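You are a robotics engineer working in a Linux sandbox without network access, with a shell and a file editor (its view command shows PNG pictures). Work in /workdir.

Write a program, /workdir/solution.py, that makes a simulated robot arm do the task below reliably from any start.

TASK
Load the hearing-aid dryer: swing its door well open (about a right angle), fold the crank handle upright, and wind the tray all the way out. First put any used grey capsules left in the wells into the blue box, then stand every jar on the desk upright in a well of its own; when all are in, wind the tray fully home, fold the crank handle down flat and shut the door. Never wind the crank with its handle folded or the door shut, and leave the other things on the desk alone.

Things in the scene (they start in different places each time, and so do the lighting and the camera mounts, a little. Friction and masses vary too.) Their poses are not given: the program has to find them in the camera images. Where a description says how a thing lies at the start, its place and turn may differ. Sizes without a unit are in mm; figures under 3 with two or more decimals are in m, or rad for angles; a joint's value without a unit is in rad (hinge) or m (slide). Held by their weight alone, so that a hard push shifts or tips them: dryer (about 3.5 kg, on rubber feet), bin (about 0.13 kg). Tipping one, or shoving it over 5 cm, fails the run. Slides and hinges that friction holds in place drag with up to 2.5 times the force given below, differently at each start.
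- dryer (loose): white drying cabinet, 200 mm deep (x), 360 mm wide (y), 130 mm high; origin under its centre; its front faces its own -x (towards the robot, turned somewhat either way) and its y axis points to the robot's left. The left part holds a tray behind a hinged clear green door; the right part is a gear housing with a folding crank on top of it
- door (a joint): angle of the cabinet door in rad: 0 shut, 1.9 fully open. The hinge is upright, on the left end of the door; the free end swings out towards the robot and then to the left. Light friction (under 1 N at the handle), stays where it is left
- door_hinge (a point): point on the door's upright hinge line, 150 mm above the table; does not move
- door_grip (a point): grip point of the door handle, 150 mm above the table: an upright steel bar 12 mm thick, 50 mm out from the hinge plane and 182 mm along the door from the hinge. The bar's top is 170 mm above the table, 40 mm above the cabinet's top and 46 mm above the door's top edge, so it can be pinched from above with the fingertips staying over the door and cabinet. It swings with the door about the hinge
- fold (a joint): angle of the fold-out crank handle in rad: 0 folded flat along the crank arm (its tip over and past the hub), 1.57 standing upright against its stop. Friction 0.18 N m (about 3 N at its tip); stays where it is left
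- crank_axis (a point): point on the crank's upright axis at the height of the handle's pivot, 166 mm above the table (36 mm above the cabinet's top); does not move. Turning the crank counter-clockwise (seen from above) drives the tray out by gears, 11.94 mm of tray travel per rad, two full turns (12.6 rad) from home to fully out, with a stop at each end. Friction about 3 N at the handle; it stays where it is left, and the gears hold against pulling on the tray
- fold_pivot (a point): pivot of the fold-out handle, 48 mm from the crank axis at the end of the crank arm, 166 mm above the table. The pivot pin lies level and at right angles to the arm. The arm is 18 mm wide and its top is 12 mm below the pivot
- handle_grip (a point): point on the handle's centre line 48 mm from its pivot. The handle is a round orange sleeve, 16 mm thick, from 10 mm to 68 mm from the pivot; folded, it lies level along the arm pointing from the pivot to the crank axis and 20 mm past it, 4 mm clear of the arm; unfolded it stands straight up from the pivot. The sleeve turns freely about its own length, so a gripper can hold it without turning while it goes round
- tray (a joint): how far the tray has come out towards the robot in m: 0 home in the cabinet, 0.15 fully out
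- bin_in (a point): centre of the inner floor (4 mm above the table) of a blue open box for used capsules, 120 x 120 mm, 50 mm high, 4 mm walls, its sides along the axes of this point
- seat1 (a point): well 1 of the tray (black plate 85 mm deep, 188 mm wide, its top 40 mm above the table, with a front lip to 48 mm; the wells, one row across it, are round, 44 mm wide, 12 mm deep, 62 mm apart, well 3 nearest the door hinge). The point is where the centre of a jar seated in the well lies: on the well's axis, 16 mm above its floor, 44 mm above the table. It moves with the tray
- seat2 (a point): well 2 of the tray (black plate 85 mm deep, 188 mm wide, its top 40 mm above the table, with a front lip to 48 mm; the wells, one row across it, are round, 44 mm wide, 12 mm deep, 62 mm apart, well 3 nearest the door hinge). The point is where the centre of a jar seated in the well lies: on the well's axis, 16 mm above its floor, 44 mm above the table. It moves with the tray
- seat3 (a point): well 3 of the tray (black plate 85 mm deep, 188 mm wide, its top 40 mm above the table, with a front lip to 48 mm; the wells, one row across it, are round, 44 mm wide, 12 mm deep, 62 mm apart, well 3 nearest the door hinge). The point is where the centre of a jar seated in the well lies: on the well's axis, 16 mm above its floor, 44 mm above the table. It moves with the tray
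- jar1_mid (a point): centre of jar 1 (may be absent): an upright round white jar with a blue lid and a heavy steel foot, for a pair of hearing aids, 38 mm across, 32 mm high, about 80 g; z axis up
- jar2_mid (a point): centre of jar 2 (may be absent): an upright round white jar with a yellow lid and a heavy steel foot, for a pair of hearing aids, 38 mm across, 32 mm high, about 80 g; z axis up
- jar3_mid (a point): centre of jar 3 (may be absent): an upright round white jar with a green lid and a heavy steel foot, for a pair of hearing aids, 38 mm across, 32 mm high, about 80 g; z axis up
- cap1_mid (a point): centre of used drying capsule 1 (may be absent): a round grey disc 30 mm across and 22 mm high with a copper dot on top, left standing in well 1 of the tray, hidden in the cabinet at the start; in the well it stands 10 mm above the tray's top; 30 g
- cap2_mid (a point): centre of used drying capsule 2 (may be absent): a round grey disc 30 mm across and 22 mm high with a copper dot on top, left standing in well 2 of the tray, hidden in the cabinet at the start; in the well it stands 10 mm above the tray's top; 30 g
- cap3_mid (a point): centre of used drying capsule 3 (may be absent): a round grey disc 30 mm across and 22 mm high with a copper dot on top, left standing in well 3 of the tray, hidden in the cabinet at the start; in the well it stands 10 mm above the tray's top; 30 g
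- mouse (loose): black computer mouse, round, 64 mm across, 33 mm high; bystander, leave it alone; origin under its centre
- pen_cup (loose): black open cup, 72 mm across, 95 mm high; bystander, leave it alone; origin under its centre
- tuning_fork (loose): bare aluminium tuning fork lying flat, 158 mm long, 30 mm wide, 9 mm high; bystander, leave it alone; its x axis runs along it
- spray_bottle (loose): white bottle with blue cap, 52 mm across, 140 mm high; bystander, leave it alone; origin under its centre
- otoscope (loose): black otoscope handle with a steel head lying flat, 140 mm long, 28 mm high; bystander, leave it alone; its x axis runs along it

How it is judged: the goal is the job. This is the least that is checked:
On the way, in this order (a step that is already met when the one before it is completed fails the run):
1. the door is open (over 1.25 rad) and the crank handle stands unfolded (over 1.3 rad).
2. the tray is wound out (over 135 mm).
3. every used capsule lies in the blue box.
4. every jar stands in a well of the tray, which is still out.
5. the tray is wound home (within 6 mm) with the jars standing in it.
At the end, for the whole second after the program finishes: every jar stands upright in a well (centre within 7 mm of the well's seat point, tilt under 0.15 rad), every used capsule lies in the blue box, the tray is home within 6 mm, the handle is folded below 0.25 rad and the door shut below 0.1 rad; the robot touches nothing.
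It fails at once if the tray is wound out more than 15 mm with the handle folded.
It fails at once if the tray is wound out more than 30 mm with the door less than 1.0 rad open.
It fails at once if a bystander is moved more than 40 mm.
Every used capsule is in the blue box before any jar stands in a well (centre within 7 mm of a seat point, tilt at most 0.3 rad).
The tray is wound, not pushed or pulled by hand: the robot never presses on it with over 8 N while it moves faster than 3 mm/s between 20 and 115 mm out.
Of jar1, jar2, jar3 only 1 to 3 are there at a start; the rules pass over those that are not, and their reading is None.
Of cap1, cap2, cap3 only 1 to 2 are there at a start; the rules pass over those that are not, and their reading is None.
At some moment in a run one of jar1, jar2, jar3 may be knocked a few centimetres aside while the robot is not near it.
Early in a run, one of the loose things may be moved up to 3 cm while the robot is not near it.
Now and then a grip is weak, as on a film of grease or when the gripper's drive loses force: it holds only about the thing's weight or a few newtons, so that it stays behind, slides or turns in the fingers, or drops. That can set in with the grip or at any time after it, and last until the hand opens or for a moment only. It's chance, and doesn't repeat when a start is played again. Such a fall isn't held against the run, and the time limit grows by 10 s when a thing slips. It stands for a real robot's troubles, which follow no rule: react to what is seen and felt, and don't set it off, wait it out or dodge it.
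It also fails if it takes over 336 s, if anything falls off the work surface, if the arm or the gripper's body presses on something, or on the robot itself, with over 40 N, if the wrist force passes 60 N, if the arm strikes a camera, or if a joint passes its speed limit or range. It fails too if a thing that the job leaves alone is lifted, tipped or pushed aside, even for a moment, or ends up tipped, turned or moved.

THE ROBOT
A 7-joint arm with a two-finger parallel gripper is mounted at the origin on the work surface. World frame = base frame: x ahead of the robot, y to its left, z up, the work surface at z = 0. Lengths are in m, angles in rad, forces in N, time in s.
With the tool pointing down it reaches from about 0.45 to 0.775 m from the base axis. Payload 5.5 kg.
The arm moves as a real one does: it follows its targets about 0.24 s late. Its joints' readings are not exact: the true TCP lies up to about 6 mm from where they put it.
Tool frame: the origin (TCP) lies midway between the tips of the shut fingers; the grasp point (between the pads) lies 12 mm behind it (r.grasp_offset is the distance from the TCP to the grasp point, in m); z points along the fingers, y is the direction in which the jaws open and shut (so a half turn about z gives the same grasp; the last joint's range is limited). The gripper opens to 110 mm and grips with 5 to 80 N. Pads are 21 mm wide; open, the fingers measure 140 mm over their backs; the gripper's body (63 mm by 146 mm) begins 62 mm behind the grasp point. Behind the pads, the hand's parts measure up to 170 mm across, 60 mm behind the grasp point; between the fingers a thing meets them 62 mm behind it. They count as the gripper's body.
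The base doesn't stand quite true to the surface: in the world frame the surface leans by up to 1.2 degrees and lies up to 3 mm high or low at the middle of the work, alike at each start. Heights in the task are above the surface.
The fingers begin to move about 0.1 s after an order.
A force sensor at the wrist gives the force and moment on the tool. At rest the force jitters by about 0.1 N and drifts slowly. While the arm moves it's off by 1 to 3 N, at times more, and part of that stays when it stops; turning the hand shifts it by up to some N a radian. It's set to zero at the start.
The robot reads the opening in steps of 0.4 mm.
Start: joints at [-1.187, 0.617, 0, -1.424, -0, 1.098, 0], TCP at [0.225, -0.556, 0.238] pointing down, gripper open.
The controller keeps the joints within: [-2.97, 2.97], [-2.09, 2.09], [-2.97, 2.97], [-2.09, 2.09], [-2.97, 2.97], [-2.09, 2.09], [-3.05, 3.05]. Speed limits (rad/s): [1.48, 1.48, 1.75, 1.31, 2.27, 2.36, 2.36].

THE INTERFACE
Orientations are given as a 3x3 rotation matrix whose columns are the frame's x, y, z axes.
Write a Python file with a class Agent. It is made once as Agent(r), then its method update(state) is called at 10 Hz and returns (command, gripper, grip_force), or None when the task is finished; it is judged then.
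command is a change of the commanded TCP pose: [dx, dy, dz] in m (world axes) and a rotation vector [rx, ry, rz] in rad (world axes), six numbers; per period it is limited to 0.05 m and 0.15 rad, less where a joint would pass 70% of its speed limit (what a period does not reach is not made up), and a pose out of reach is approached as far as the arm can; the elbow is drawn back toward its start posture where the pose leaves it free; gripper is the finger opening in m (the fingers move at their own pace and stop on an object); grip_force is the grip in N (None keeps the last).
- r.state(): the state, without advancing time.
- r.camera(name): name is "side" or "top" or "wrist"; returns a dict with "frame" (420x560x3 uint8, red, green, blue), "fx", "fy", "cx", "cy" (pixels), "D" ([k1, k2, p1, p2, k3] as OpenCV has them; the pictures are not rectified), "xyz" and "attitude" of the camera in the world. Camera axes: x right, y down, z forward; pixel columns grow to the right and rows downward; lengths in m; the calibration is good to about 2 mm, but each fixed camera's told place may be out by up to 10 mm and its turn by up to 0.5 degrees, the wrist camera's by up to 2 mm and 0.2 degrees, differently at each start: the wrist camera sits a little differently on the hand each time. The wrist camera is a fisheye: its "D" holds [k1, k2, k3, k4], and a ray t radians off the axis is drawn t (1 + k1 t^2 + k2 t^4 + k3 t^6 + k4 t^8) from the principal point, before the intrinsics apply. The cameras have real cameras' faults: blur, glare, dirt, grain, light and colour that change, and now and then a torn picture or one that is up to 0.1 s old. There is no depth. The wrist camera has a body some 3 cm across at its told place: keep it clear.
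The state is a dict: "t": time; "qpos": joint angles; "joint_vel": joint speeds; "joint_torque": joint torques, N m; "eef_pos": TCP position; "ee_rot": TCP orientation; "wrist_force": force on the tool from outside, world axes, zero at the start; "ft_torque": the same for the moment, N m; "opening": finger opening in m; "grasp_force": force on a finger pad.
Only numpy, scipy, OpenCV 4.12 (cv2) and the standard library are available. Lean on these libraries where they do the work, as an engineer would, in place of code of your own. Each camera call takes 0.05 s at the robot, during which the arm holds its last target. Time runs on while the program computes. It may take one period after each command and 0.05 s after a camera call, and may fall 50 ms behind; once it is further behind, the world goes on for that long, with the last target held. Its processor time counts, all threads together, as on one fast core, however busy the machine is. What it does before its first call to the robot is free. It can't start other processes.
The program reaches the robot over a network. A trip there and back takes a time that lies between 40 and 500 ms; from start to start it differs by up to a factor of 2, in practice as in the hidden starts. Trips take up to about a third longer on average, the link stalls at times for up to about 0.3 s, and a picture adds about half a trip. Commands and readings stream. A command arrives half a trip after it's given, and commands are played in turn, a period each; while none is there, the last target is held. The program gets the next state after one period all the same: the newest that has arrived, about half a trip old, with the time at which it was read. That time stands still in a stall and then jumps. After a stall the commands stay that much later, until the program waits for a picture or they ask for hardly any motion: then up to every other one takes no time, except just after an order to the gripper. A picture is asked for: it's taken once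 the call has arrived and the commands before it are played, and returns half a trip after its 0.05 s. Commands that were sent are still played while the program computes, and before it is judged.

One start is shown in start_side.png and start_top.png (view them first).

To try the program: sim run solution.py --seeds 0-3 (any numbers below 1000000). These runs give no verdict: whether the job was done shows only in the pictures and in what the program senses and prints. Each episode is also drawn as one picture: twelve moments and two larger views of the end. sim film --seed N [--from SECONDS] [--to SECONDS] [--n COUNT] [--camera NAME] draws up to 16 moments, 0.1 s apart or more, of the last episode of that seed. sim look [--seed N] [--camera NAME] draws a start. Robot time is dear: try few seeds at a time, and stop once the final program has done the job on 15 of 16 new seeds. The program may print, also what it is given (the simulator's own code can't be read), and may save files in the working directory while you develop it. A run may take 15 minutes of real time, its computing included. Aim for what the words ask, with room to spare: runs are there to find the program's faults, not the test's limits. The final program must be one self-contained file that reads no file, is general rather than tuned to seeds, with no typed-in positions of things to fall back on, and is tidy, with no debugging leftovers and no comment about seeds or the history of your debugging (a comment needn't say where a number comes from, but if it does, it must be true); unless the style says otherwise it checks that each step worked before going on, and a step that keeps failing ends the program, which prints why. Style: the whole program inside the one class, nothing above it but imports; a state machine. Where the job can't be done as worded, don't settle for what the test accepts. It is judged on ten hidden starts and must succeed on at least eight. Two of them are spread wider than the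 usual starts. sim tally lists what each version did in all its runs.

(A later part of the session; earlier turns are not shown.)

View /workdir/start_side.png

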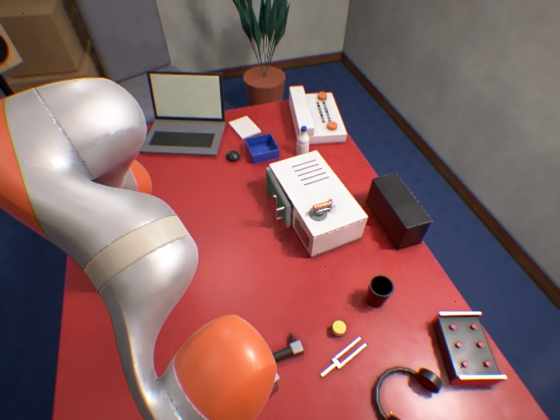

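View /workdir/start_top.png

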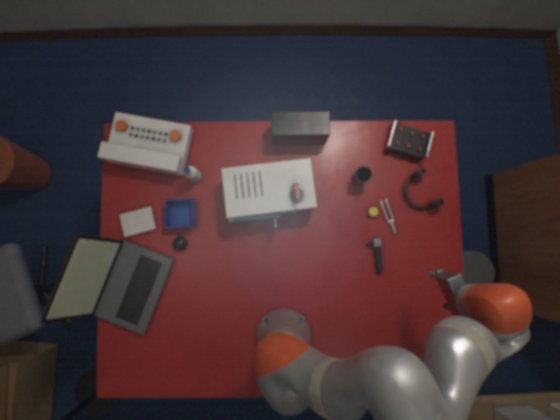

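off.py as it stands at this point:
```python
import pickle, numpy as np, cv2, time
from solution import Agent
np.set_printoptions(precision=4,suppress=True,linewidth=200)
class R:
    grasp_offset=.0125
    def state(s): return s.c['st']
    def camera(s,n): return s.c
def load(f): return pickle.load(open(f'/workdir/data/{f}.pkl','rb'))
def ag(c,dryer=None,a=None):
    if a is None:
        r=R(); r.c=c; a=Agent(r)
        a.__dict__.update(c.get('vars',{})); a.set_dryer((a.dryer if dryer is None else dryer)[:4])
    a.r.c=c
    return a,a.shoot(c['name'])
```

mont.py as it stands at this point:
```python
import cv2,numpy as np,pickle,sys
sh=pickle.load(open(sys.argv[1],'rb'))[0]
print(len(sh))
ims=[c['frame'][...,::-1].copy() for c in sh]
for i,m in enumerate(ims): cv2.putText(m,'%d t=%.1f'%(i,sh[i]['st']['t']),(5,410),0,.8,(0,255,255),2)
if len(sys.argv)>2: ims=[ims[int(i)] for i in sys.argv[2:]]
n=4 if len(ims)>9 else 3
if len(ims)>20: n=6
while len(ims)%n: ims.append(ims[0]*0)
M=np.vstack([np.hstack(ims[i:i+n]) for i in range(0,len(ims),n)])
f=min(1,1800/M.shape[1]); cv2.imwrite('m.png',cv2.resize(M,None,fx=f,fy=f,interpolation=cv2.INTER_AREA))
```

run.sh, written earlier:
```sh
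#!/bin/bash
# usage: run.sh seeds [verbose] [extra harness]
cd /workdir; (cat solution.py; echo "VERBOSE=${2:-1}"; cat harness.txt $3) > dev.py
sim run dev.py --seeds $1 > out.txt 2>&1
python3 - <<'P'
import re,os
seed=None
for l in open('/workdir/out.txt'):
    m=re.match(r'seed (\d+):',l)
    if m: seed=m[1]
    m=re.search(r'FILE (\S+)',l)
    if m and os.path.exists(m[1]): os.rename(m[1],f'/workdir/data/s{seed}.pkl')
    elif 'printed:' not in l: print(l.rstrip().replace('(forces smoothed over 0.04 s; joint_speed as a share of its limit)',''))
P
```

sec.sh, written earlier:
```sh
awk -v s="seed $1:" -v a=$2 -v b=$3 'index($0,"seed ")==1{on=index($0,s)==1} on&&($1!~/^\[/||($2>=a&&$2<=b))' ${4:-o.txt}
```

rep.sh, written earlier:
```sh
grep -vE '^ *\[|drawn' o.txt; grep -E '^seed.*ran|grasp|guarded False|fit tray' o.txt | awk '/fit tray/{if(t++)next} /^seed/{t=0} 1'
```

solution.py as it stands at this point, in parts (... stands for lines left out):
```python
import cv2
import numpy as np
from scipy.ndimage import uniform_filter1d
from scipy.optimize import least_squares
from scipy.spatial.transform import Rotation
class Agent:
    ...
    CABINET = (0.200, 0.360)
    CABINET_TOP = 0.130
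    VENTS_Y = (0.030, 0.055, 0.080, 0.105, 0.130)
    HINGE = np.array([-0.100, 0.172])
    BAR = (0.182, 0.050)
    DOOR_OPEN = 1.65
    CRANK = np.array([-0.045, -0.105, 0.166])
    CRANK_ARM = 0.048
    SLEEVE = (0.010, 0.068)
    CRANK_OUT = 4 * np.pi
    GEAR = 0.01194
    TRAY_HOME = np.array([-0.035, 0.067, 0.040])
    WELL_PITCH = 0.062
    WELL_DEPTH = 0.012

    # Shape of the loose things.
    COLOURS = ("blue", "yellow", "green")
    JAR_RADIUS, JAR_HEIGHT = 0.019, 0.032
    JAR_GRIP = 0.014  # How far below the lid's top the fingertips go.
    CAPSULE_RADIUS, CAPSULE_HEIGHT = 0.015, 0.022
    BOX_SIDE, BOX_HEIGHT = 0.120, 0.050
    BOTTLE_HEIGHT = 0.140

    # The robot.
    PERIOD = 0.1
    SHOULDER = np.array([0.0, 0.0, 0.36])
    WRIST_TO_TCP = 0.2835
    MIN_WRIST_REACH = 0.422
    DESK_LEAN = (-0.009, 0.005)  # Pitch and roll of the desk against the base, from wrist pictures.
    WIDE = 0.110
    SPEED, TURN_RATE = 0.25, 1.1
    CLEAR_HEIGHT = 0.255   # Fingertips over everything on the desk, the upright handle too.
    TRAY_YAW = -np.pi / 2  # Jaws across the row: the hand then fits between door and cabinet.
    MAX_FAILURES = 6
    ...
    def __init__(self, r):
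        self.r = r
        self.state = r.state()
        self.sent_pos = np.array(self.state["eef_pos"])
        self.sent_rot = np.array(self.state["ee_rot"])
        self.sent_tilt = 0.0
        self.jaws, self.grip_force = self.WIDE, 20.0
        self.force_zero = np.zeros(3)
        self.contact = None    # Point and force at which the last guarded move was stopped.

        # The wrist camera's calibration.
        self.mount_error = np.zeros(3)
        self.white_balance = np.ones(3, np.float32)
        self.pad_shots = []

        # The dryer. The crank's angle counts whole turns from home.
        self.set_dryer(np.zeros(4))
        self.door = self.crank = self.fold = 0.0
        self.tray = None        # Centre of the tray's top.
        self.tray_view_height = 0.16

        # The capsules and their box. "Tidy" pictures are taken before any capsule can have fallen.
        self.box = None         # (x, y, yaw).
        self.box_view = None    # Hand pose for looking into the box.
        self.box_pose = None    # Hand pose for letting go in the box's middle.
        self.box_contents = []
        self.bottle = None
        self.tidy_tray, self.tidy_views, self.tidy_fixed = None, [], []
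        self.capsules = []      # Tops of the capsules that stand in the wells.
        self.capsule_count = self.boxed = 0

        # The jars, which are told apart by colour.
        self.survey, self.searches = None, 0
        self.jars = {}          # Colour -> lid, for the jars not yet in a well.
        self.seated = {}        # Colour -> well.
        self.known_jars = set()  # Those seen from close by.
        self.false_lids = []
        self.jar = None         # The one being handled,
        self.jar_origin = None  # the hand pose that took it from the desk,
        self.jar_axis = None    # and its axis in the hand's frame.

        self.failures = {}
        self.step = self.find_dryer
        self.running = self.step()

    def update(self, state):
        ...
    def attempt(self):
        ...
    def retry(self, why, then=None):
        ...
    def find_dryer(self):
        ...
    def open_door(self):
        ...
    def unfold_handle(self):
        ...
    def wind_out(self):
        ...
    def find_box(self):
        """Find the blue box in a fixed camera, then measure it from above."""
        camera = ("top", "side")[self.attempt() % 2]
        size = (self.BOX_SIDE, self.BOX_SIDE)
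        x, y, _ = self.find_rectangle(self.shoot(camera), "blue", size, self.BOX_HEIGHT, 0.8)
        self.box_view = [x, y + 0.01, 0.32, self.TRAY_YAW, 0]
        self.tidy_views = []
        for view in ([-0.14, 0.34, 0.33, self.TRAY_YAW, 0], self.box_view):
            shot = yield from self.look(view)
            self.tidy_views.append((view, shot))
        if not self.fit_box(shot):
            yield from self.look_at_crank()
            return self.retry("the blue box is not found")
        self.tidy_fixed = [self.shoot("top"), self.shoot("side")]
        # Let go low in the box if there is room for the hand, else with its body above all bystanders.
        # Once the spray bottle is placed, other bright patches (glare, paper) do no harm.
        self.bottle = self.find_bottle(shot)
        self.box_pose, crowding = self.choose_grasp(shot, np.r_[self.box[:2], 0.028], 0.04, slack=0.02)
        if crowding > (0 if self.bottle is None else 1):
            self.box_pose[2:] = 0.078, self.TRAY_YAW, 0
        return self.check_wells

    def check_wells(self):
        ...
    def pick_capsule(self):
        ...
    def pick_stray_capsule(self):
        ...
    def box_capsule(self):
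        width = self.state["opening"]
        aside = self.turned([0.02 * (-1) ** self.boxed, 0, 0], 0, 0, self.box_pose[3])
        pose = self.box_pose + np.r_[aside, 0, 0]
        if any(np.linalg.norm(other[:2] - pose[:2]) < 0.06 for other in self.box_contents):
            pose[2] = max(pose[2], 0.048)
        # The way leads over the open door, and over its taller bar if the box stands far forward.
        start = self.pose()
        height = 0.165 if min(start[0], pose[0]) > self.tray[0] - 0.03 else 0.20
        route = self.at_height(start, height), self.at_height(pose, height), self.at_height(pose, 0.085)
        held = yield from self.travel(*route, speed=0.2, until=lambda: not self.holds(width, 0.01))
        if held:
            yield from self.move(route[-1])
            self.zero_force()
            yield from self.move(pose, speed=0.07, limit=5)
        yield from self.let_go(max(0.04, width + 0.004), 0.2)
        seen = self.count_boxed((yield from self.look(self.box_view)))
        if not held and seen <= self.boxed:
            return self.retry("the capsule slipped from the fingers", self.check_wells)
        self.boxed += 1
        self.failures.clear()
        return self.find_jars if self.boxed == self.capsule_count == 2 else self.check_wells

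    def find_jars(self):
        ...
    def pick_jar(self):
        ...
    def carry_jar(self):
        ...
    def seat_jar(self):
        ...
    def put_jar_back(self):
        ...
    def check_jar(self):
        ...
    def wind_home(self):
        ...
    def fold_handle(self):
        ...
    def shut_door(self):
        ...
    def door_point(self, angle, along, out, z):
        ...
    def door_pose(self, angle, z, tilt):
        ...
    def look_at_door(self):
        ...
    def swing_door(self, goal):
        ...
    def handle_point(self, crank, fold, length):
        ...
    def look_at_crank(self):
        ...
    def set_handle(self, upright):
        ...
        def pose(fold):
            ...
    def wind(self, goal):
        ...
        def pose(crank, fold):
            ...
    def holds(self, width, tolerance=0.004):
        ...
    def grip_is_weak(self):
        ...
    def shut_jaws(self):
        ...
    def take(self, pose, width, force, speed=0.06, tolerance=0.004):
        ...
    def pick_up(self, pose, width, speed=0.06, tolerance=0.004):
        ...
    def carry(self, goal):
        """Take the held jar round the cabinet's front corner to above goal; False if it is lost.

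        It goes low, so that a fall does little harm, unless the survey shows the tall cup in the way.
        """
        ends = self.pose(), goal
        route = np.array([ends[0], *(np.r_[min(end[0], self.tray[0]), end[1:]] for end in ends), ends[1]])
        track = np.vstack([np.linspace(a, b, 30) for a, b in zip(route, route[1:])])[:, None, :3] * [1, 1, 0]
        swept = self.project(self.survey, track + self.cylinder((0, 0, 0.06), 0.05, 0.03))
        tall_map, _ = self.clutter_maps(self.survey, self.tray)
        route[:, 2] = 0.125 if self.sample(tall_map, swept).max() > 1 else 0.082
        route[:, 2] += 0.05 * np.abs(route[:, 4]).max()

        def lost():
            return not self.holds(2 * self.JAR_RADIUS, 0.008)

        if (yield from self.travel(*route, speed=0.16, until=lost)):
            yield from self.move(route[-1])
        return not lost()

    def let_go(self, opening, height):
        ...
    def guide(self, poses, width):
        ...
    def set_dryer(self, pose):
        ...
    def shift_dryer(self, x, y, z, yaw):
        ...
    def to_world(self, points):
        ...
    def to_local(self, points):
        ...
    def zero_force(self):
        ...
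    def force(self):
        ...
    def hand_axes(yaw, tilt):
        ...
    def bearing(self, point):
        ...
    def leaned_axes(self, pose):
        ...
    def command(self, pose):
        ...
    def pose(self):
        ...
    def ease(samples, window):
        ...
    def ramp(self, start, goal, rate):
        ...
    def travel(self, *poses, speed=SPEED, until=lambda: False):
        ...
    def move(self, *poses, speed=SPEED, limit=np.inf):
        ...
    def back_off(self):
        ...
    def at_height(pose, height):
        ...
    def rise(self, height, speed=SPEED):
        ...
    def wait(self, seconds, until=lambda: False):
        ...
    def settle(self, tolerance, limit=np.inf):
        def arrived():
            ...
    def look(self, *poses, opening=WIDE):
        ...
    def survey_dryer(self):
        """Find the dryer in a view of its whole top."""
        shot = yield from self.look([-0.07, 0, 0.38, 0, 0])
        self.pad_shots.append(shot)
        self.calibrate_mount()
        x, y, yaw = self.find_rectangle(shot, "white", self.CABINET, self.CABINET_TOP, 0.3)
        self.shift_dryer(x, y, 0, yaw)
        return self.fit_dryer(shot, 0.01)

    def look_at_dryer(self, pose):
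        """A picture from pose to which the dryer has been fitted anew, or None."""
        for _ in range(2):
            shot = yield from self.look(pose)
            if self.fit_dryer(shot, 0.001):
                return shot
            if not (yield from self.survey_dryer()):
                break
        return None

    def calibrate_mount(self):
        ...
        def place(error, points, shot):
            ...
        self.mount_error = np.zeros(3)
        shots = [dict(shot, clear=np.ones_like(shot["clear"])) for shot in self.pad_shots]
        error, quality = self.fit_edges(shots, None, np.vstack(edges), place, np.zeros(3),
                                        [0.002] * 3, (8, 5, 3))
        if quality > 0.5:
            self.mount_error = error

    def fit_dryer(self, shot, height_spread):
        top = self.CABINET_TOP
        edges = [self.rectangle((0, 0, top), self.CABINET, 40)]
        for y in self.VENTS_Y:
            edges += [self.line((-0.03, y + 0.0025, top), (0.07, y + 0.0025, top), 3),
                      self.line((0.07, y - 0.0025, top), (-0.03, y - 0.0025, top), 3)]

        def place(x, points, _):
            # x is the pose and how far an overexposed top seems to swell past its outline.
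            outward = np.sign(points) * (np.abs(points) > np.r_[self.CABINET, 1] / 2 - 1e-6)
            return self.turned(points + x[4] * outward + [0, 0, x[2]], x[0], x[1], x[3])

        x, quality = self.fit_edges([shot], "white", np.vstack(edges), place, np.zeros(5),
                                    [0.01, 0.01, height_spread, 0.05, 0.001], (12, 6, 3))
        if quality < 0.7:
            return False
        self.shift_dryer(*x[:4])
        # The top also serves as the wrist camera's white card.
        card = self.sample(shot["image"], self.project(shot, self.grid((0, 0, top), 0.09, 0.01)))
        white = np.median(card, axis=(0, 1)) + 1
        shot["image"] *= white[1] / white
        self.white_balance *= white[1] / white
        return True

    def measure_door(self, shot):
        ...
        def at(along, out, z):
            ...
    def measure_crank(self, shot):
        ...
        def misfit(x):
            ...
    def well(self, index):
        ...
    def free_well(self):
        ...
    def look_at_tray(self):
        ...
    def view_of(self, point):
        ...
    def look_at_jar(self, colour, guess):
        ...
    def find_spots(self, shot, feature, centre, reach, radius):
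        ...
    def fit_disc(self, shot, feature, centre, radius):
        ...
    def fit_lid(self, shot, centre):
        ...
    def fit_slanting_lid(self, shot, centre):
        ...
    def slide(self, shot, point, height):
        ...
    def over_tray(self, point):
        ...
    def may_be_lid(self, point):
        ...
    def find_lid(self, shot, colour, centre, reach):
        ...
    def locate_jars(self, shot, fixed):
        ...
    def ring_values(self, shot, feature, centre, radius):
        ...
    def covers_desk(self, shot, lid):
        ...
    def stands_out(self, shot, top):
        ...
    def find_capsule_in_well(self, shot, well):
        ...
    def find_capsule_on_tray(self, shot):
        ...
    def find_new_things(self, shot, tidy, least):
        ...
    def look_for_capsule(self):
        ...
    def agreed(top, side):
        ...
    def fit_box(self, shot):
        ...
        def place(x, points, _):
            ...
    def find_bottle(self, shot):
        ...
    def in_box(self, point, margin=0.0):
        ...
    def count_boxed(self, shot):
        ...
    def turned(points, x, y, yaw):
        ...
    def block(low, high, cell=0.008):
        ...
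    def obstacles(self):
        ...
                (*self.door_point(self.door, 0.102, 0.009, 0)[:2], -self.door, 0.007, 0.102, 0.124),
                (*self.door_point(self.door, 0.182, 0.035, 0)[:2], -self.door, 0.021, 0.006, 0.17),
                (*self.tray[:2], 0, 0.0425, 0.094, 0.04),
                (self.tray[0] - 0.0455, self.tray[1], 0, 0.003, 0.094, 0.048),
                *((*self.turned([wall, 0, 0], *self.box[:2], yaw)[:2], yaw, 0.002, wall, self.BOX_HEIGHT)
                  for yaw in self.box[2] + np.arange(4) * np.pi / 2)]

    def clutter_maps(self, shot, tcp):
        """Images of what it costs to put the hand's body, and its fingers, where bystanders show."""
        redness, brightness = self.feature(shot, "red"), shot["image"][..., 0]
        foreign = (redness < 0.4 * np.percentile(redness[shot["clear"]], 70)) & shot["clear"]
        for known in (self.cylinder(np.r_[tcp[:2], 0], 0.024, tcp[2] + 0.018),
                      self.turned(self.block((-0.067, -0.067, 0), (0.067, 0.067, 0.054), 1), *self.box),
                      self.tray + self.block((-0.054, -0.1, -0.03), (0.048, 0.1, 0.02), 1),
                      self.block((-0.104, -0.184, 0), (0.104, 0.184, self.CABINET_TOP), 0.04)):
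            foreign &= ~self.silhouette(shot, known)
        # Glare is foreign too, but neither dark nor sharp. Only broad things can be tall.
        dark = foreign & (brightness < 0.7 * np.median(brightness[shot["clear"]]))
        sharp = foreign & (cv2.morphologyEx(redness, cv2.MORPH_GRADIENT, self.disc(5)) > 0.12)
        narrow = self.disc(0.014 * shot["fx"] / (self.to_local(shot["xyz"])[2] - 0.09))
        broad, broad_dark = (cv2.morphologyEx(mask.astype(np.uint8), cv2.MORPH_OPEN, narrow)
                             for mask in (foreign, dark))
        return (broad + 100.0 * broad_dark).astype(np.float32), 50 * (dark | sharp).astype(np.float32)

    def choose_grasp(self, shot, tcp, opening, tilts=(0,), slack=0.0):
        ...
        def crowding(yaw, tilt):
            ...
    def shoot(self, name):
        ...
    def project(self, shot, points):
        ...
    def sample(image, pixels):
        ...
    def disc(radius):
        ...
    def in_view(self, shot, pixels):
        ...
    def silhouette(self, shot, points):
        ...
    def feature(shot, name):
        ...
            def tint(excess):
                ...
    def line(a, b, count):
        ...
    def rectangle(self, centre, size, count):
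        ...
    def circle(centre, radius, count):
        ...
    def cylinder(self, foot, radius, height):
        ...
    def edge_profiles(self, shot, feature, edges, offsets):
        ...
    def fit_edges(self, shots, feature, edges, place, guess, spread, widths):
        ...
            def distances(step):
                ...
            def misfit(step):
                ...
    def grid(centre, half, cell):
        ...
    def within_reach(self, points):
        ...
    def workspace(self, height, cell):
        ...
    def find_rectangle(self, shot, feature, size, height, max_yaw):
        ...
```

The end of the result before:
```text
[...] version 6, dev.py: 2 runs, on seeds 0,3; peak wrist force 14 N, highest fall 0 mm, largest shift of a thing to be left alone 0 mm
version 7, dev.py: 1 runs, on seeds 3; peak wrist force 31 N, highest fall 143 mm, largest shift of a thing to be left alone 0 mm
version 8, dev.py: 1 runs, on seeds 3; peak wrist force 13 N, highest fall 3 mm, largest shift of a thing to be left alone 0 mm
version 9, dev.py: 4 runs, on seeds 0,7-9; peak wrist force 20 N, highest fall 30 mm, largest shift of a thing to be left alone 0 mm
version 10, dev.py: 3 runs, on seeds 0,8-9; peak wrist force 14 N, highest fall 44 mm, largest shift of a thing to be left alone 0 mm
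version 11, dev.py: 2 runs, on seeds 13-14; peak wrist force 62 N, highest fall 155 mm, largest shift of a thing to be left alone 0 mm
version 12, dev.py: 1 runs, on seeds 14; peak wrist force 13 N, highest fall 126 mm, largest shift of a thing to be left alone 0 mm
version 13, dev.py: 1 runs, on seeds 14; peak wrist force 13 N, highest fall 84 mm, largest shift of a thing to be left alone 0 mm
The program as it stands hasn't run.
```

```bash
cd /workdir && cat > t20.py <<'E'
from off import *
ims=[]
for sd in ('s14','s0','s3','s7','s8','s9'):
    shots,log=load(sd)
    c=[c for c in shots if c['step']=='find_jars' and c['name']=='wrist'][0]
    a,shot=ag(c)
    if getattr(a,'box',None) is None: continue
    jars=a.locate_jars(shot,[])
    tall,_=a.clutter_maps(shot,a.tray)
    im=c['frame'][:,:,::-1].copy()
    im[tall>0.5]=im[tall>0.5]//2+np.array([0,100,0],'u1'); im[tall>50]=(255,0,255)
    for k,lid in jars.items():
        ends=np.r_[lid,0,0],np.r_[a.well(2),0,0]
        route = np.array([ends[0], *(np.r_[min(end[0], a.tray[0]), end[1:]] for end in ends), ends[1]])
        track = np.vstack([np.linspace(p, b, 30) for p, b in zip(route, route[1:])])[:, None, :3] * [1, 1, 0]
        swept = a.project(shot, track + a.cylinder((0, 0, 0.06), 0.05, 0.03))
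        print(sd,k,lid,a.sample(tall,swept).max())
        for p in swept.reshape(-1,2)[::7]: cv2.circle(im,tuple(int(v) for v in p),0,(0,255,255))
    ims.append(im)
cv2.imwrite('m.png',np.vstack([np.hstack(ims[:3]),np.hstack(ims[3:6])]))
E
python3 t20.py
```

View /workdir/m.png

```text
s14 blue [-0.311  -0.1869  0.032 ] 101.0
s14 yellow [-0.1992 -0.4054  0.032 ] 1.0
s14 green [-0.3374 -0.2945  0.032 ] 101.0
s0 blue [-0.1007 -0.391   0.032 ] 101.0
s3 blue [-0.1819 -0.2903  0.032 ] 101.0
s3 yellow [-0.0885 -0.3301  0.032 ] 101.0
s3 green [-0.1994 -0.0975  0.032 ] 101.0
s7 blue [-0.1935 -0.1234  0.032 ] 101.0
s7 yellow [-0.2021 -0.3334  0.032 ] 101.0
s7 green [-0.0464 -0.3158  0.032 ] 101.0
s8 green [-0.2132 -0.4286  0.032 ] 101.0
s9 blue [-0.1622 -0.4173  0.032 ] 101.0
s9 yellow [-0.3432 -0.1601  0.032 ] 1.0
```

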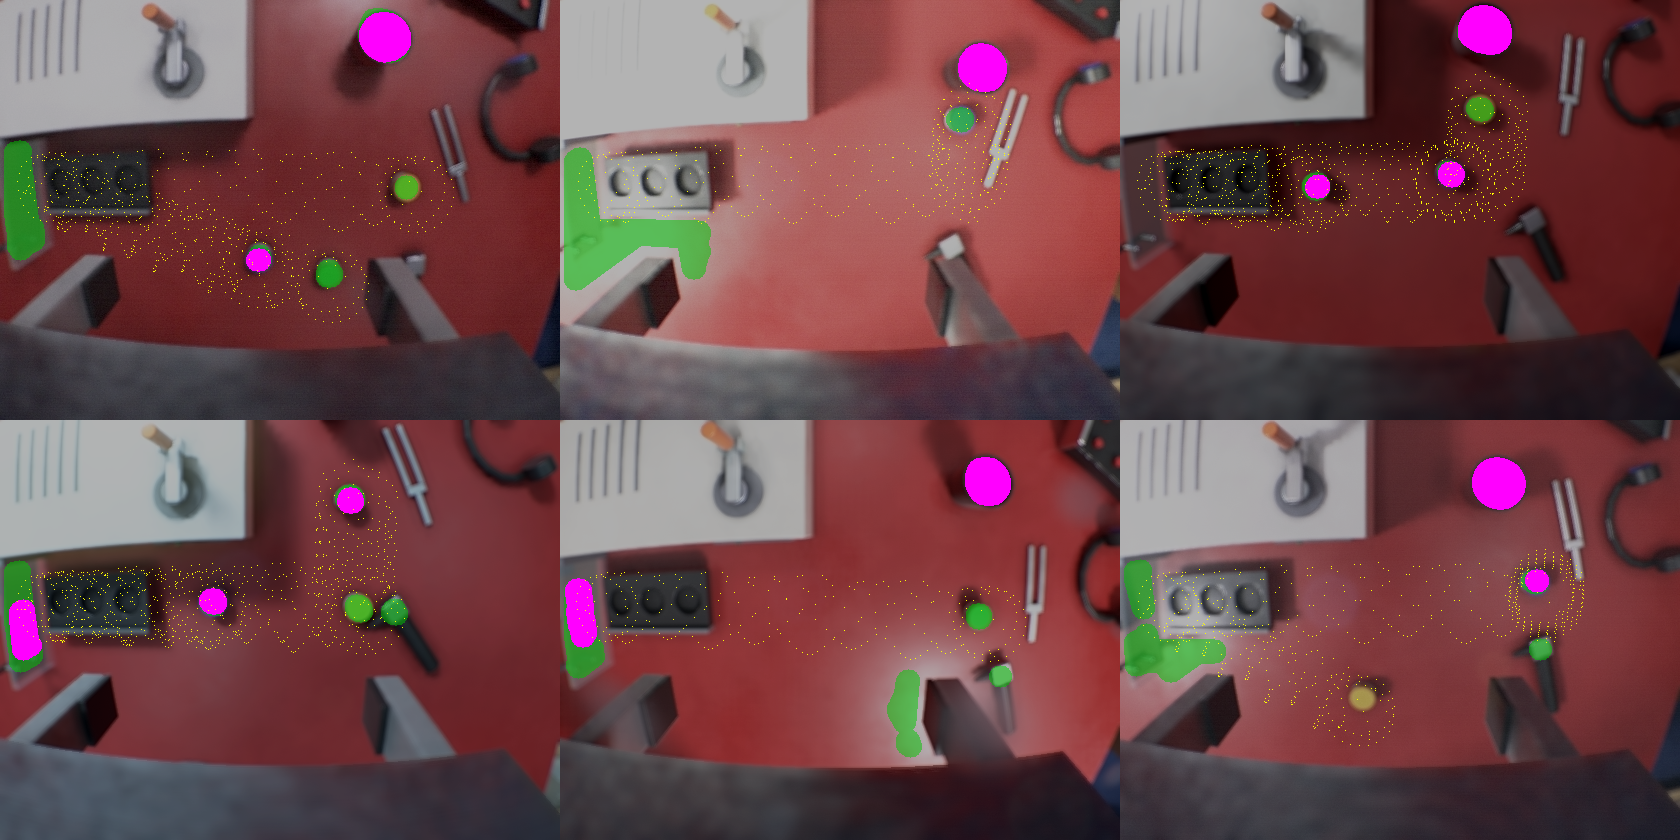

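```bash
cd /workdir && cat ed.py && python3 - <<'E'
from ed import Ed
e=Ed()
e.rep('''        track = np.vstack([np.linspace(a, b, 30) for a, b in zip(route, route[1:])])[:, None, :3] * [1, 1, 0]
        swept = self.project(self.survey, track + self.cylinder((0, 0, 0.06), 0.05, 0.03))
        tall_map, _ = self.clutter_maps(self.survey, self.tray)
        route[:, 2] = 0.125 if self.sample(tall_map, swept).max() > 1 else 0.082
''','''        track = np.vstack([np.linspace(a[:3], b[:3], 30) for a, b in zip(route, route[1:])])
        track = np.minimum(track, [np.inf, 0, 0])  # On the desk, and only as far as the tray.
        swept = self.project(self.survey, track[:, None] + self.cylinder((0, 0, 0.06), 0.05, 0.03))
        tall_map, _ = self.clutter_maps(self.survey, self.tray, breadth=0.052)
        route[:, 2] = 0.125 if self.sample(tall_map, swept).max() > 50 else 0.082
''')
e.rep('''    def clutter_maps(self, shot, tcp):''','''    def clutter_maps(self, shot, tcp, breadth=0.028):''')
e.rep('''Only broad things can be tall.''','''Only things of some breadth can be tall.''')
e.rep('''self.disc(0.014 * shot["fx"]''','''self.disc(breadth / 2 * shot["fx"]''')
e.rep('''        aside = self.turned([0.02 * (-1) ** self.boxed, 0, 0], 0, 0, self.box_pose[3])
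        pose = self.box_pose + np.r_[aside, 0, 0]
        if any(np.linalg.norm(other[:2] - pose[:2]) < 0.06 for other in self.box_contents):
            pose[2] = max(pose[2], 0.048)
''','''        across = self.turned([1, 0, 0], 0, 0, self.box_pose[3])
        pose = self.box_pose + np.r_[self.BOX_OFFSET * (-1) ** self.boxed * across, 0, 0]
        if any(abs((other - pose[:3]) @ across) < 0.037 for other in self.box_contents):
            pose[2] = max(pose[2], 0.052)
''')
e.rep('''        self.box_pose, crowding = self.choose_grasp(shot, np.r_[self.box[:2], 0.028], 0.04, slack=0.02)
''','''        low = np.r_[self.box[:2], 0.028]
        self.box_pose, crowding = self.choose_grasp(shot, low, 0.04, slack=self.BOX_OFFSET)
''')
e.rep('''    BOTTLE_HEIGHT = 0.140
''','''    BOX_OFFSET = 0.022  # The capsules go this far to either side of the box's middle.
    BOTTLE_HEIGHT = 0.140
''')
e.save()
E
grep -n '"dark"' solution.py; sed -i 's/clutter_maps(shot,a.tray)/clutter_maps(shot,a.tray,0.052)/; s/\[:, None, :3\] \* \[1, 1, 0\]/[:, None, :3].clip(None,[9,0,0])/' t20.py; python3 t20.py; cat dropj.txt
```

```text
class Ed:
    def __init__(s,f='/workdir/solution.py'): s.f=f; s.s=open(f).read()
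    def rep(s,a,b,n=1):
        assert s.s.count(a)==n,(s.s.count(a),a)
        s.s=s.s.replace(a,b)
    def between(s,a,b,new):
        i=s.s.index(a); j=s.s.index(b,i); s.s=s.s[:i]+new+s.s[j:]
    def save(s): open(s.f,'w').write(s.s)
1162:                "dark": lambda: -np.log(most + 20),
s14 blue [-0.311  -0.1869  0.032 ] 0.0
s14 yellow [-0.1992 -0.4054  0.032 ] 0.0
s14 green [-0.3374 -0.2945  0.032 ] 0.0
s0 blue [-0.1007 -0.391   0.032 ] 101.0
s3 blue [-0.1819 -0.2903  0.032 ] 0.0
s3 yellow [-0.0885 -0.3301  0.032 ] 0.0
s3 green [-0.1994 -0.0975  0.032 ] 0.0
s7 blue [-0.1935 -0.1234  0.032 ] 0.0
s7 yellow [-0.2021 -0.3334  0.032 ] 0.0
s7 green [-0.0464 -0.3158  0.032 ] 0.0
s8 green [-0.2132 -0.4286  0.032 ] 0.0
s9 blue [-0.1622 -0.4173  0.032 ] 0.0
s9 yellow [-0.3432 -0.1601  0.032 ] 0.0
_B2=Agent
class Agent(_B2):
    def update(s,st):
        if not hasattr(s,'_rng'): s._rng=np.random.default_rng(); s._k=0; s._nm=None; s._done=set(); s._at=-9
        out=super().update(st)
        if out is None: return out
        n=s.step.__name__
        if n=='wind_home': s.step=None; print('END OF TEST'); return super().update(st)
        if n!=s._nm:
            s._nm=n; s._k=0; s._at=-9; key=(n,s.boxed,len(s.seated),min(1,s.failures.get('carry_jar',0)))
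            if n=='carry_jar' and key not in s._done: s._done.add(key); s._at=s._rng.integers(3,22)
        s._k+=1
        if s._at<=s._k<s._at+2:
            if s._k==s._at: print('DROP',round(st['t'],1),s.to_local(st['eef_pos']))
            return out[0],.06,out[2]
        return out
```

```bash
cd /workdir && sed -i '/"dark": lambda/d' solution.py && cat > slip.txt <<'E'
_B2=Agent
class Agent(_B2):
    def guide(s,poses,width):
        if not hasattr(s,'_done'): s._done=set()
        n=s.step.__name__
        g=super().guide(poses,width)
        at=-9
        if n not in s._done and n!='wind_home': s._done.add(n); at=len(poses)//2
        k=0
        while True:
            try: c=next(g)
            except StopIteration as e: return e.value
            if k==at: s.jaws=0.05; print('SLIP',n,round(s.state['t'],1))
            k+=1
            yield c
    def find_dryer(s):
        n=yield from super().find_dryer()
        s.shift_dryer(0.012,0.02,0,0.02)
        return n
E
./run.sh 1 1 slip.txt > o.txt; bash rep.sh; bash sec.sh 1 0 60
```

```text
seed 1: ran (221.82 s, 2.65 s of it while the program computed)
  peaks : {'wrist_N': 12.56, 'joint_speed': 0.63}
    SLIP open_door 28.9
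    32 s, open_door: the handle slipped from the fingers; trying again.
    SLIP unfold_handle 53.8
    57 s, unfold_handle: the handle slipped from the fingers; trying again.
    SLIP wind_out 76.6
    79 s, wind_out: the handle slipped from the fingers; trying again.
    SLIP fold_handle 179.9
    182 s, fold_handle: the handle slipped from the fingers; trying again.
    SLIP shut_door 205.4
    208 s, shut_door: the handle slipped from the fingers; trying again.
    Done: 1 capsule(s) in the box, 1 jar(s) in the shut dryer.
1 run
seed 1: ran (221.82 s, 2.65 s of it while the program computed)
       [19] 99.8 grasp (array([-0.2088,  0.3655,  0.028 , -1.7017,  0.    ]), np.float32(0.0))
       [20] 102.6 fit tray [-0.1848  0.0674  0.041 ] 0.96
       [24] 127.8 grasp (array([ 0.0118, -0.3327,  0.018 , -0.7854,  0.    ]), np.float32(0.0))
seed 1: ran (221.82 s, 2.65 s of it while the program computed)
  peaks : {'wrist_N': 12.56, 'joint_speed': 0.63}
       [1] 0.3 -> find_dryer
       [2] 7.9 fit None [-0.0011 -0.0015  0.0002] 0.96
       [2] 7.9 fit white [-0.0025 -0.002   0.0012  0.0101  0.    ] 1.0
       [2] 7.9 -> open_door
       [3] 13.4 fit white [-0.0119  0.0043  0.0002 -0.0228  0.0003] 0.65
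       [4] 18.0 fit None [-0.0011 -0.0015  0.0002] 0.94
       [4] 18.0 fit white [ 0.0022  0.0023  0.0001 -0.0005 -0.    ] 1.0
       [5] 22.6 fit white [-0.     -0.0009  0.0003 -0.0022  0.0004] 1.0
       [5] 22.6 door 0.0 -> 0.064
       [5] 26.8 take None 0.0119 8.0 [-0.3 -0.2  0.8]
    SLIP open_door 28.9
       [5] 29.2 guide ('the handle slipped from the fingers', np.int64(19)) min [-3.9 -6.4 -0.9] max [ 1.3 -0.1  6.1] end [-2.7 -3.7  3.5] open 0.0119 0.0119
       [6] 31.6 door 0.813 -> 0.909
    32 s, open_door: the handle slipped from the fingers; trying again.
       [7] 33.7 fit white [-0.0002 -0.      0.0002  0.0007  0.0004] 1.0
       [7] 33.7 door 0.909 -> 0.909
       [7] 38.1 take None 0.0119 8.0 [-0.1 -0.3  0.5]
       [7] 42.0 guide (None, 22) min [-11.2  -3.1  -4.8] max [0.2 1.5 7.5] end [ 0.2 -3.1 -4.7] open 0.0119 0.0119
       [8] 44.9 door 1.65 -> 1.642
       [8] 44.9 -> unfold_handle
       [9] 48.3 fit white [ 0.0007  0.0013  0.0003  0.0026 -0.0004] 0.98
       [9] 48.3 crank True -0.008 0.02 0
       [9] 51.9 take None 0.0154 12.0 [-0.4  2.4  0.5]
    SLIP unfold_handle 53.8
       [9] 54.2 guide ('the handle slipped from the fingers', np.int64(17)) min [ -2.3   0.5 -11. ] max [6.4 2.5 0.7] end [-2.3  1.1 -9.3] open 0.0154 0.0154
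       [10] 56.6 fit white [ 0.     -0.0002  0.0001 -0.     -0.0004] 0.97
       [10] 56.6 crank True 0.012 0.793 0
    57 s, unfold_handle: the handle slipped from the fingers; trying again.
       [11] 57.1 fit white [-0.      0.     -0.0001  0.0003 -0.0004] 0.97
       [11] 57.1 crank True 0.012 0.793 0
    SLIP wind_out 76.6
    79 s, wind_out: the handle slipped from the fingers; trying again.
    SLIP fold_handle 179.9
    182 s, fold_handle: the handle slipped from the fingers; trying again.
    SLIP shut_door 205.4
    208 s, shut_door: the handle slipped from the fingers; trying again.
    Done: 1 capsule(s) in the box, 1 jar(s) in the shut dryer.
```

```bash
cd /workdir && bash sec.sh 1 57 230 | grep -vE 'spots' ; cat > t21.py <<'E'
from off import *
for sd in ('s14','s0','s3','s7','s8','s9','s11','s13','s1'):
    shots,log=load(sd); q=[]; d=[]
    for c in shots:
        if c['name']=='wrist' and c['step'] in('open_door','unfold_handle','wind_out','wind_home','fold_handle','shut_door') and 'vars' in c:
            a,shot=ag(c)
            z=a.to_local(c['st']['eef_pos'])[2]
            if z>0.285:
                f=a.fit_edges
                def g(*x):
                    o=f(*x); q.append(round(float(o[1]),2)); return o
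                a.fit_edges=g; a.fit_dryer(shot,0.001)
            if 'door' in c['step']: d.append(round(float(a.measure_door(shot)),3))
    print(sd,q,d)
E
python3 t21.py; python3 mont.py data/s1.pkl 5 -1 -2
```

View /workdir/m.png

```text
seed 1: ran (221.82 s, 2.65 s of it while the program computed)
  peaks : {'wrist_N': 12.56, 'joint_speed': 0.63}
    SLIP open_door 28.9
    32 s, open_door: the handle slipped from the fingers; trying again.
    SLIP unfold_handle 53.8
    57 s, unfold_handle: the handle slipped from the fingers; trying again.
       [11] 57.1 fit white [-0.      0.     -0.0001  0.0003 -0.0004] 0.97
       [11] 57.1 crank True 0.012 0.793 0
       [11] 60.5 take None 0.0154 12.0 [-0.8  1.8  0.9]
       [11] 63.4 guide (None, 23) min [-9.1  1.1 -6.7] max [-0.3  2.9  5.3] end [-7.5  1.2  5. ] open 0.0154 0.0154
       [12] 65.8 fit white [ 0.     -0.0001  0.     -0.     -0.0004] 0.97
       [12] 65.8 crank True 0.009 1.537 0
       [12] 65.8 -> wind_out
       [12] 69.3 take None 0.0154 25.0 [-0.2  1.6  0.9]
    SLIP wind_out 76.6
       [12] 76.9 guide ('the handle slipped from the fingers', np.int64(71)) min [-7.2 -4.  -2.2] max [3.9 3.9 1.4] end [-0.8 -2.6  0.7] open 0.0154 0.0154
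       [13] 79.3 fit white [-0.0002  0.0001 -0.0002 -0.0001 -0.0002] 0.96
       [13] 79.3 crank True 6.193 1.566 0
    79 s, wind_out: the handle slipped from the fingers; trying again.
       [13] 83.0 take None 0.0154 25.0 [-0.2  0.6  0.4]
       [13] 91.0 guide (None, 77) min [-3.1 -3.1 -1.4] max [5.  3.9 1.6] end [-1.4 -2.4  0.3] open 0.0154 0.0154
       [14] 93.6 fit white [-0.0001  0.      0.      0.0001 -0.0003] 0.96
       [14] 93.6 crank True 12.574 1.568 0
       [15] 93.9 -> find_box
       [17] 99.3 fit blue [-0.2088  0.3655 -0.2127  1.0101] 1.0
       [19] 99.8 grasp (array([-0.2088,  0.3655,  0.028 , -1.7017,  0.    ]), np.float32(0.0))
       [19] 99.8 -> check_wells
       [20] 102.6 fit tray [-0.1848  0.0674  0.041 ] 0.96
       [20] 102.6 fit copper [-0.1874  0.0661  0.009 ] 1.0
       [20] 102.6 -> pick_capsule
       [20] 106.0 take None 0.0289 20.0 [-0.4 -0.1  1.8]
       [20] 107.3 -> box_capsule
       [21] 115.9 -> check_wells
       [22] 118.7 fit tray [-0.1847  0.0673  0.0411] 0.91
       [22] 118.7 -> find_jars
       [23] 122.0 fit None [ 0.0095 -0.3334  0.0192] 0.79
       [23] 122.0 -> pick_jar
       [24] 127.8 fit None [ 0.0118 -0.3327  0.0192] 1.0
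       [24] 127.8 grasp (array([ 0.0118, -0.3327,  0.018 , -0.7854,  0.    ]), np.float32(0.0))
       [25] 130.5 fit None [ 0.0126 -0.3326  0.0312  0.0191] 1.0
       [25] 133.0 take None 0.0376 20.0 [-0.   0.6  0.9]
       [25] 134.5 -> carry_jar
       [26] 141.0 fit None [-0.1848  0.1295  0.0964  0.0182] 1.0
       [26] 141.0 -> seat_jar
       [26] 144.4 guarded True [-0.1847  0.1291  0.0487] [-0.2  0.  -0.4] peak 0.5
       [26] 145.4 -> check_jar
       [27] 147.1 fit tray [-0.1848  0.067   0.0409] 0.9
       [27] 147.1 fit None [-0.1852  0.1279  0.0194] 0.94
       [27] 147.1 -> find_jars
       [28] 150.4 -> wind_home
       [29] 152.7 fit white [ 0.0001  0.      0.0001  0.0002 -0.0003] 0.97
       [29] 152.7 crank True 12.573 1.566 0
       [29] 156.3 take None 0.0154 25.0 [-0.2  0.9  0.9]
       [29] 171.4 guide (None, 146) min [-3.7 -3.6 -2.3] max [4.2 4.1 4.9] end [-0.3  2.8 -1.1] open 0.0154 0.0154
       [30] 173.9 fit white [ 0.0001 -0.0001  0.0003 -0.0005 -0.0005] 0.98
       [30] 173.9 crank True 0.009 1.564 0
       [30] 173.9 -> fold_handle
       [31] 174.4 fit white [ 0.      0.      0.0001 -0.0003 -0.0005] 0.96
       [31] 174.4 crank True 0.011 1.568 0
       [31] 178.0 take None 0.0154 12.0 [-0.3  0.8  0.5]
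    SLIP fold_handle 179.9
       [31] 180.2 guide ('the handle slipped from the fingers', np.int64(17)) min [-0.2 -0.9  0.4] max [7.5 1.  9. ] end [4. 1. 9.] open 0.0154 0.0154
       [32] 182.4 fit white [-0.     -0.      0.0001  0.0004 -0.0006] 0.97
       [32] 182.4 crank True 0.015 0.926 0
    182 s, fold_handle: the handle slipped from the fingers; trying again.
       [33] 182.9 fit white [-0.      0.     -0.0002 -0.0001 -0.0005] 0.98
       [33] 182.9 crank True 0.01 0.925 0
       [33] 186.4 take None 0.0154 12.0 [-0.4  2.   1.1]
       [33] 189.0 guide (None, 24) min [-1.1  1.   1. ] max [4.4 2.3 9. ] end [-1.1  2.2  8.6] open 0.0154 0.0154
       [34] 192.0 fit white [-0.      0.      0.0001  0.     -0.0005] 0.97
       [34] 192.0 crank True -0.015 0.0 0
       [34] 192.0 -> shut_door
       [35] 197.6 fit white [-0.0007 -0.0009  0.0002 -0.0028  0.0002] 1.0
       [35] 197.6 door 1.642 -> 1.642
       [35] 203.3 take None 0.0119 8.0 [-0.  -0.1  0.2]
    SLIP shut_door 205.4
       [35] 205.8 guide ('the handle slipped from the fingers', np.int64(20)) min [-1.4 -0.2 -6.4] max [4.3 3.8 0.2] end [ 3.2  3.8 -3.9] open 0.0119 0.0119
       [36] 208.3 door 0.843 -> 0.743
    208 s, shut_door: the handle slipped from the fingers; trying again.
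       [37] 210.7 fit white [-0.0001 -0.      0.0001 -0.      0.0002] 1.0
       [37] 210.7 door 0.743 -> 0.743
       [37] 214.9 take None 0.0119 8.0 [-0.5 -0.   1.3]
       [37] 217.8 guide (None, 22) min [-4.2 -0.7 -5.2] max [-0.4  5.1  1.3] end [-0.6  5.1 -2.3] open 0.0119 0.0119
       [38] 220.4 door 0.0 -> 0.0
    Done: 1 capsule(s) in the box, 1 jar(s) in the shut dryer.
       [38] 220.4 -> None
s14 [1.0, 0.97, 1.0, 1.0] [0.104, 1.638]
s0 [0.94, 0.9, 0.89, 0.89, 0.9, 0.94, 0.9, 0.9, 0.95] [0.0, 1.642, 1.642, 0.004]
s3 [1.0, 0.98, 0.97, 1.0, 1.0, 0.99, 1.0, 0.99, 1.0] [0.008, 1.638]
s7 [1.0, 1.0, 1.0, 0.99, 1.0, 1.0, 1.0, 1.0, 1.0] [0.088, 1.638, 1.626, 0.0]
s8 [1.0, 0.92, 0.99, 0.99, 0.93, 0.99, 0.99, 0.99, 1.0] [0.052, 1.63, 1.63, 0.0]
s9 [0.99, 0.99, 1.0, 0.99, 0.99, 0.99, 0.99, 0.98, 1.0] [0.108, 1.638, 1.642, 0.0]
s11 [1.0, 0.98, 0.99, 0.98, 0.99, 0.98, 0.99, 0.91] [0.024, 1.622]
s13 [1.0, 1.0, 0.99, 0.99] [0.0, 1.634]
s1 [0.65, 0.55, 1.0, 1.0, 0.98, 0.97, 0.97, 0.97, 0.96, 0.96, 0.97, 0.98, 0.96, 0.97, 0.98, 0.97, 1.0, 1.0] [0.072, 0.0, 0.064, 0.909, 0.909, 1.642, 1.642, 0.743, 0.743, 0.0]
39
```

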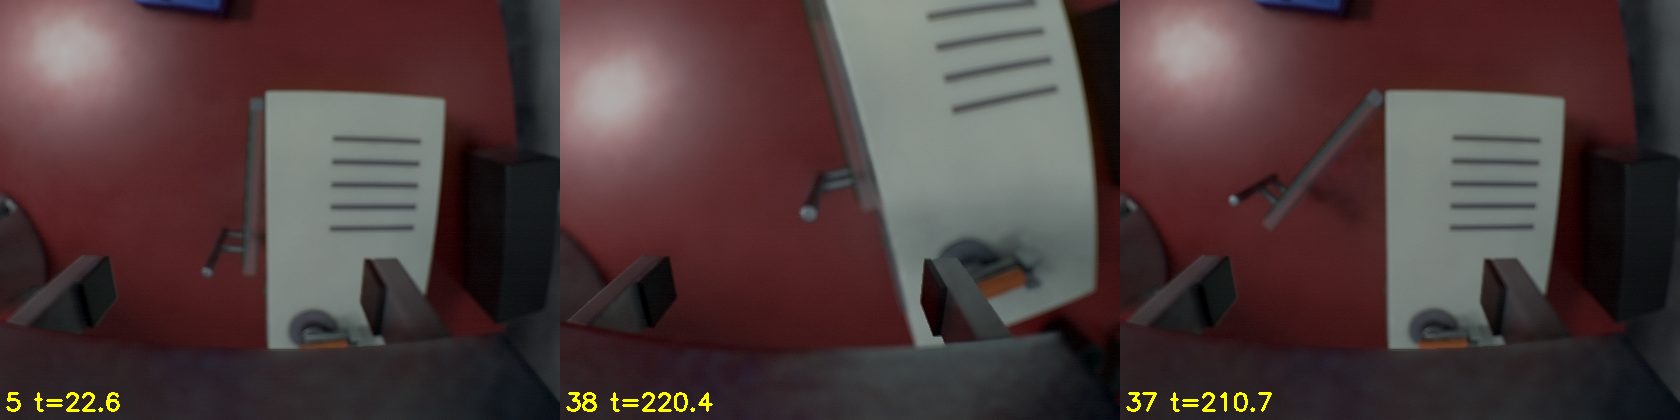

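```bash
cd /workdir && python3 - <<'E'
from ed import Ed
e=Ed()
e.rep("return self.fit_dryer(shot, 0.01)","return self.fit_dryer(shot, 0.01, 0.7)")
e.rep('''        """A picture from pose to which the dryer has been fitted anew, or None."""
        for _ in range(2):
            shot = yield from self.look(pose)
            if self.fit_dryer(shot, 0.001):''','''        """A picture from pose to which the dryer has been fitted anew, or None.

        A poor fit may mean that the dryer has been moved, so it is then surveyed again.
        """
        for least_quality in (0.8, 0.6):
            shot = yield from self.look(pose)
            if self.fit_dryer(shot, 0.001, least_quality):''')
e.rep("def fit_dryer(self, shot, height_spread):","def fit_dryer(self, shot, height_spread, least_quality):")
e.rep('''        if quality < 0.7:
            return False
        self.shift''','''        if quality < least_quality:
            return False
        self.shift''')
e.rep('''        self.jars = {}          # Colour -> lid, for the jars not yet in a well.
        self.seated = {}        # Colour -> well.
        self.known_jars = set()  # Those seen from close by.
        self.false_lids = []
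        self.jar = None         # The one being handled,
        self.jar_origin = None  # the hand pose that took it from the desk,
        self.jar_axis = None    # and its axis in the hand's frame.
''','''        self.jars = {}           # Colour -> lid, for the jars not yet in a well.
        self.seated = {}         # Colour -> well.
        self.known_jars = set()  # Those seen from close by.
        self.false_lids = []     # Places where a closer look found no jar.
        self.jar = None          # The one being handled,
        self.jar_origin = None   # the hand pose that took it from the desk,
        self.jar_axis = None     # and its axis in the hand's frame.
''')
e.rep("self.contact = None    #","self.contact = None  #")
e.save()
E
awk 'length>110{print NR": "length": "$0}' solution.py; python3 -m pyflakes solution.py; for f in $(grep -oP 'def \K\w+' solution.py); do n=$(grep -c "\b$f\b" solution.py); [ $n -lt 2 ] && echo unused $f; done; for f in white light grey neutral "not blue" tray red blue green yellow orange copper; do echo $f $(grep -c "\"$f\"" solution.py); done
```

```text
335: 112:             there = self.stands_out(shot, seat) or np.median(self.ring_values(shot, colour, seat, 0.012)) > 0.05
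779: 116:         mask = cv2.morphologyEx(cv2.morphologyEx(mask, cv2.MORPH_CLOSE, self.disc(7)), cv2.MORPH_OPEN, self.disc(4))
919: 115:                 lid = self.agreed(*([spot for strength, spot in found if strength > 0.05 and self.may_be_lid(spot)]
935: 113:         near = plate[np.abs(np.linalg.norm(plate - self.slide(shot, top, self.tray[2]), axis=1) - 0.034) < 0.008]
1011: 114:         for strength, spot in self.find_spots(shot, "blue", np.r_[self.box[:2], self.BOTTLE_HEIGHT], 0.25, 0.013):
1078: 115:         solid = np.vstack([body, finger, finger * [1, -1, 1], mount + self.block([-0.018] * 3, [0.018] * 3, 0.02)])
1088: 115:             gap = min((np.abs((points - middle) @ turn) - size).max(axis=1).min() for middle, turn, size in blocks)
1092: 114:                 self.sample(chart, self.project(shot, tcp + room[None] @ axes.T)).mean() for chart, room in rooms)
1273: 111:             for axis, half, window in ((0, rows, (2 * columns - 1, band)), (1, columns, (band, 2 * rows - 1))):
unused __init__
unused update
white 5
light 3
grey 3
neutral 3
not blue 2
tray 2
red 3
blue 6
green 2
yellow 2
orange 2
copper 3
```

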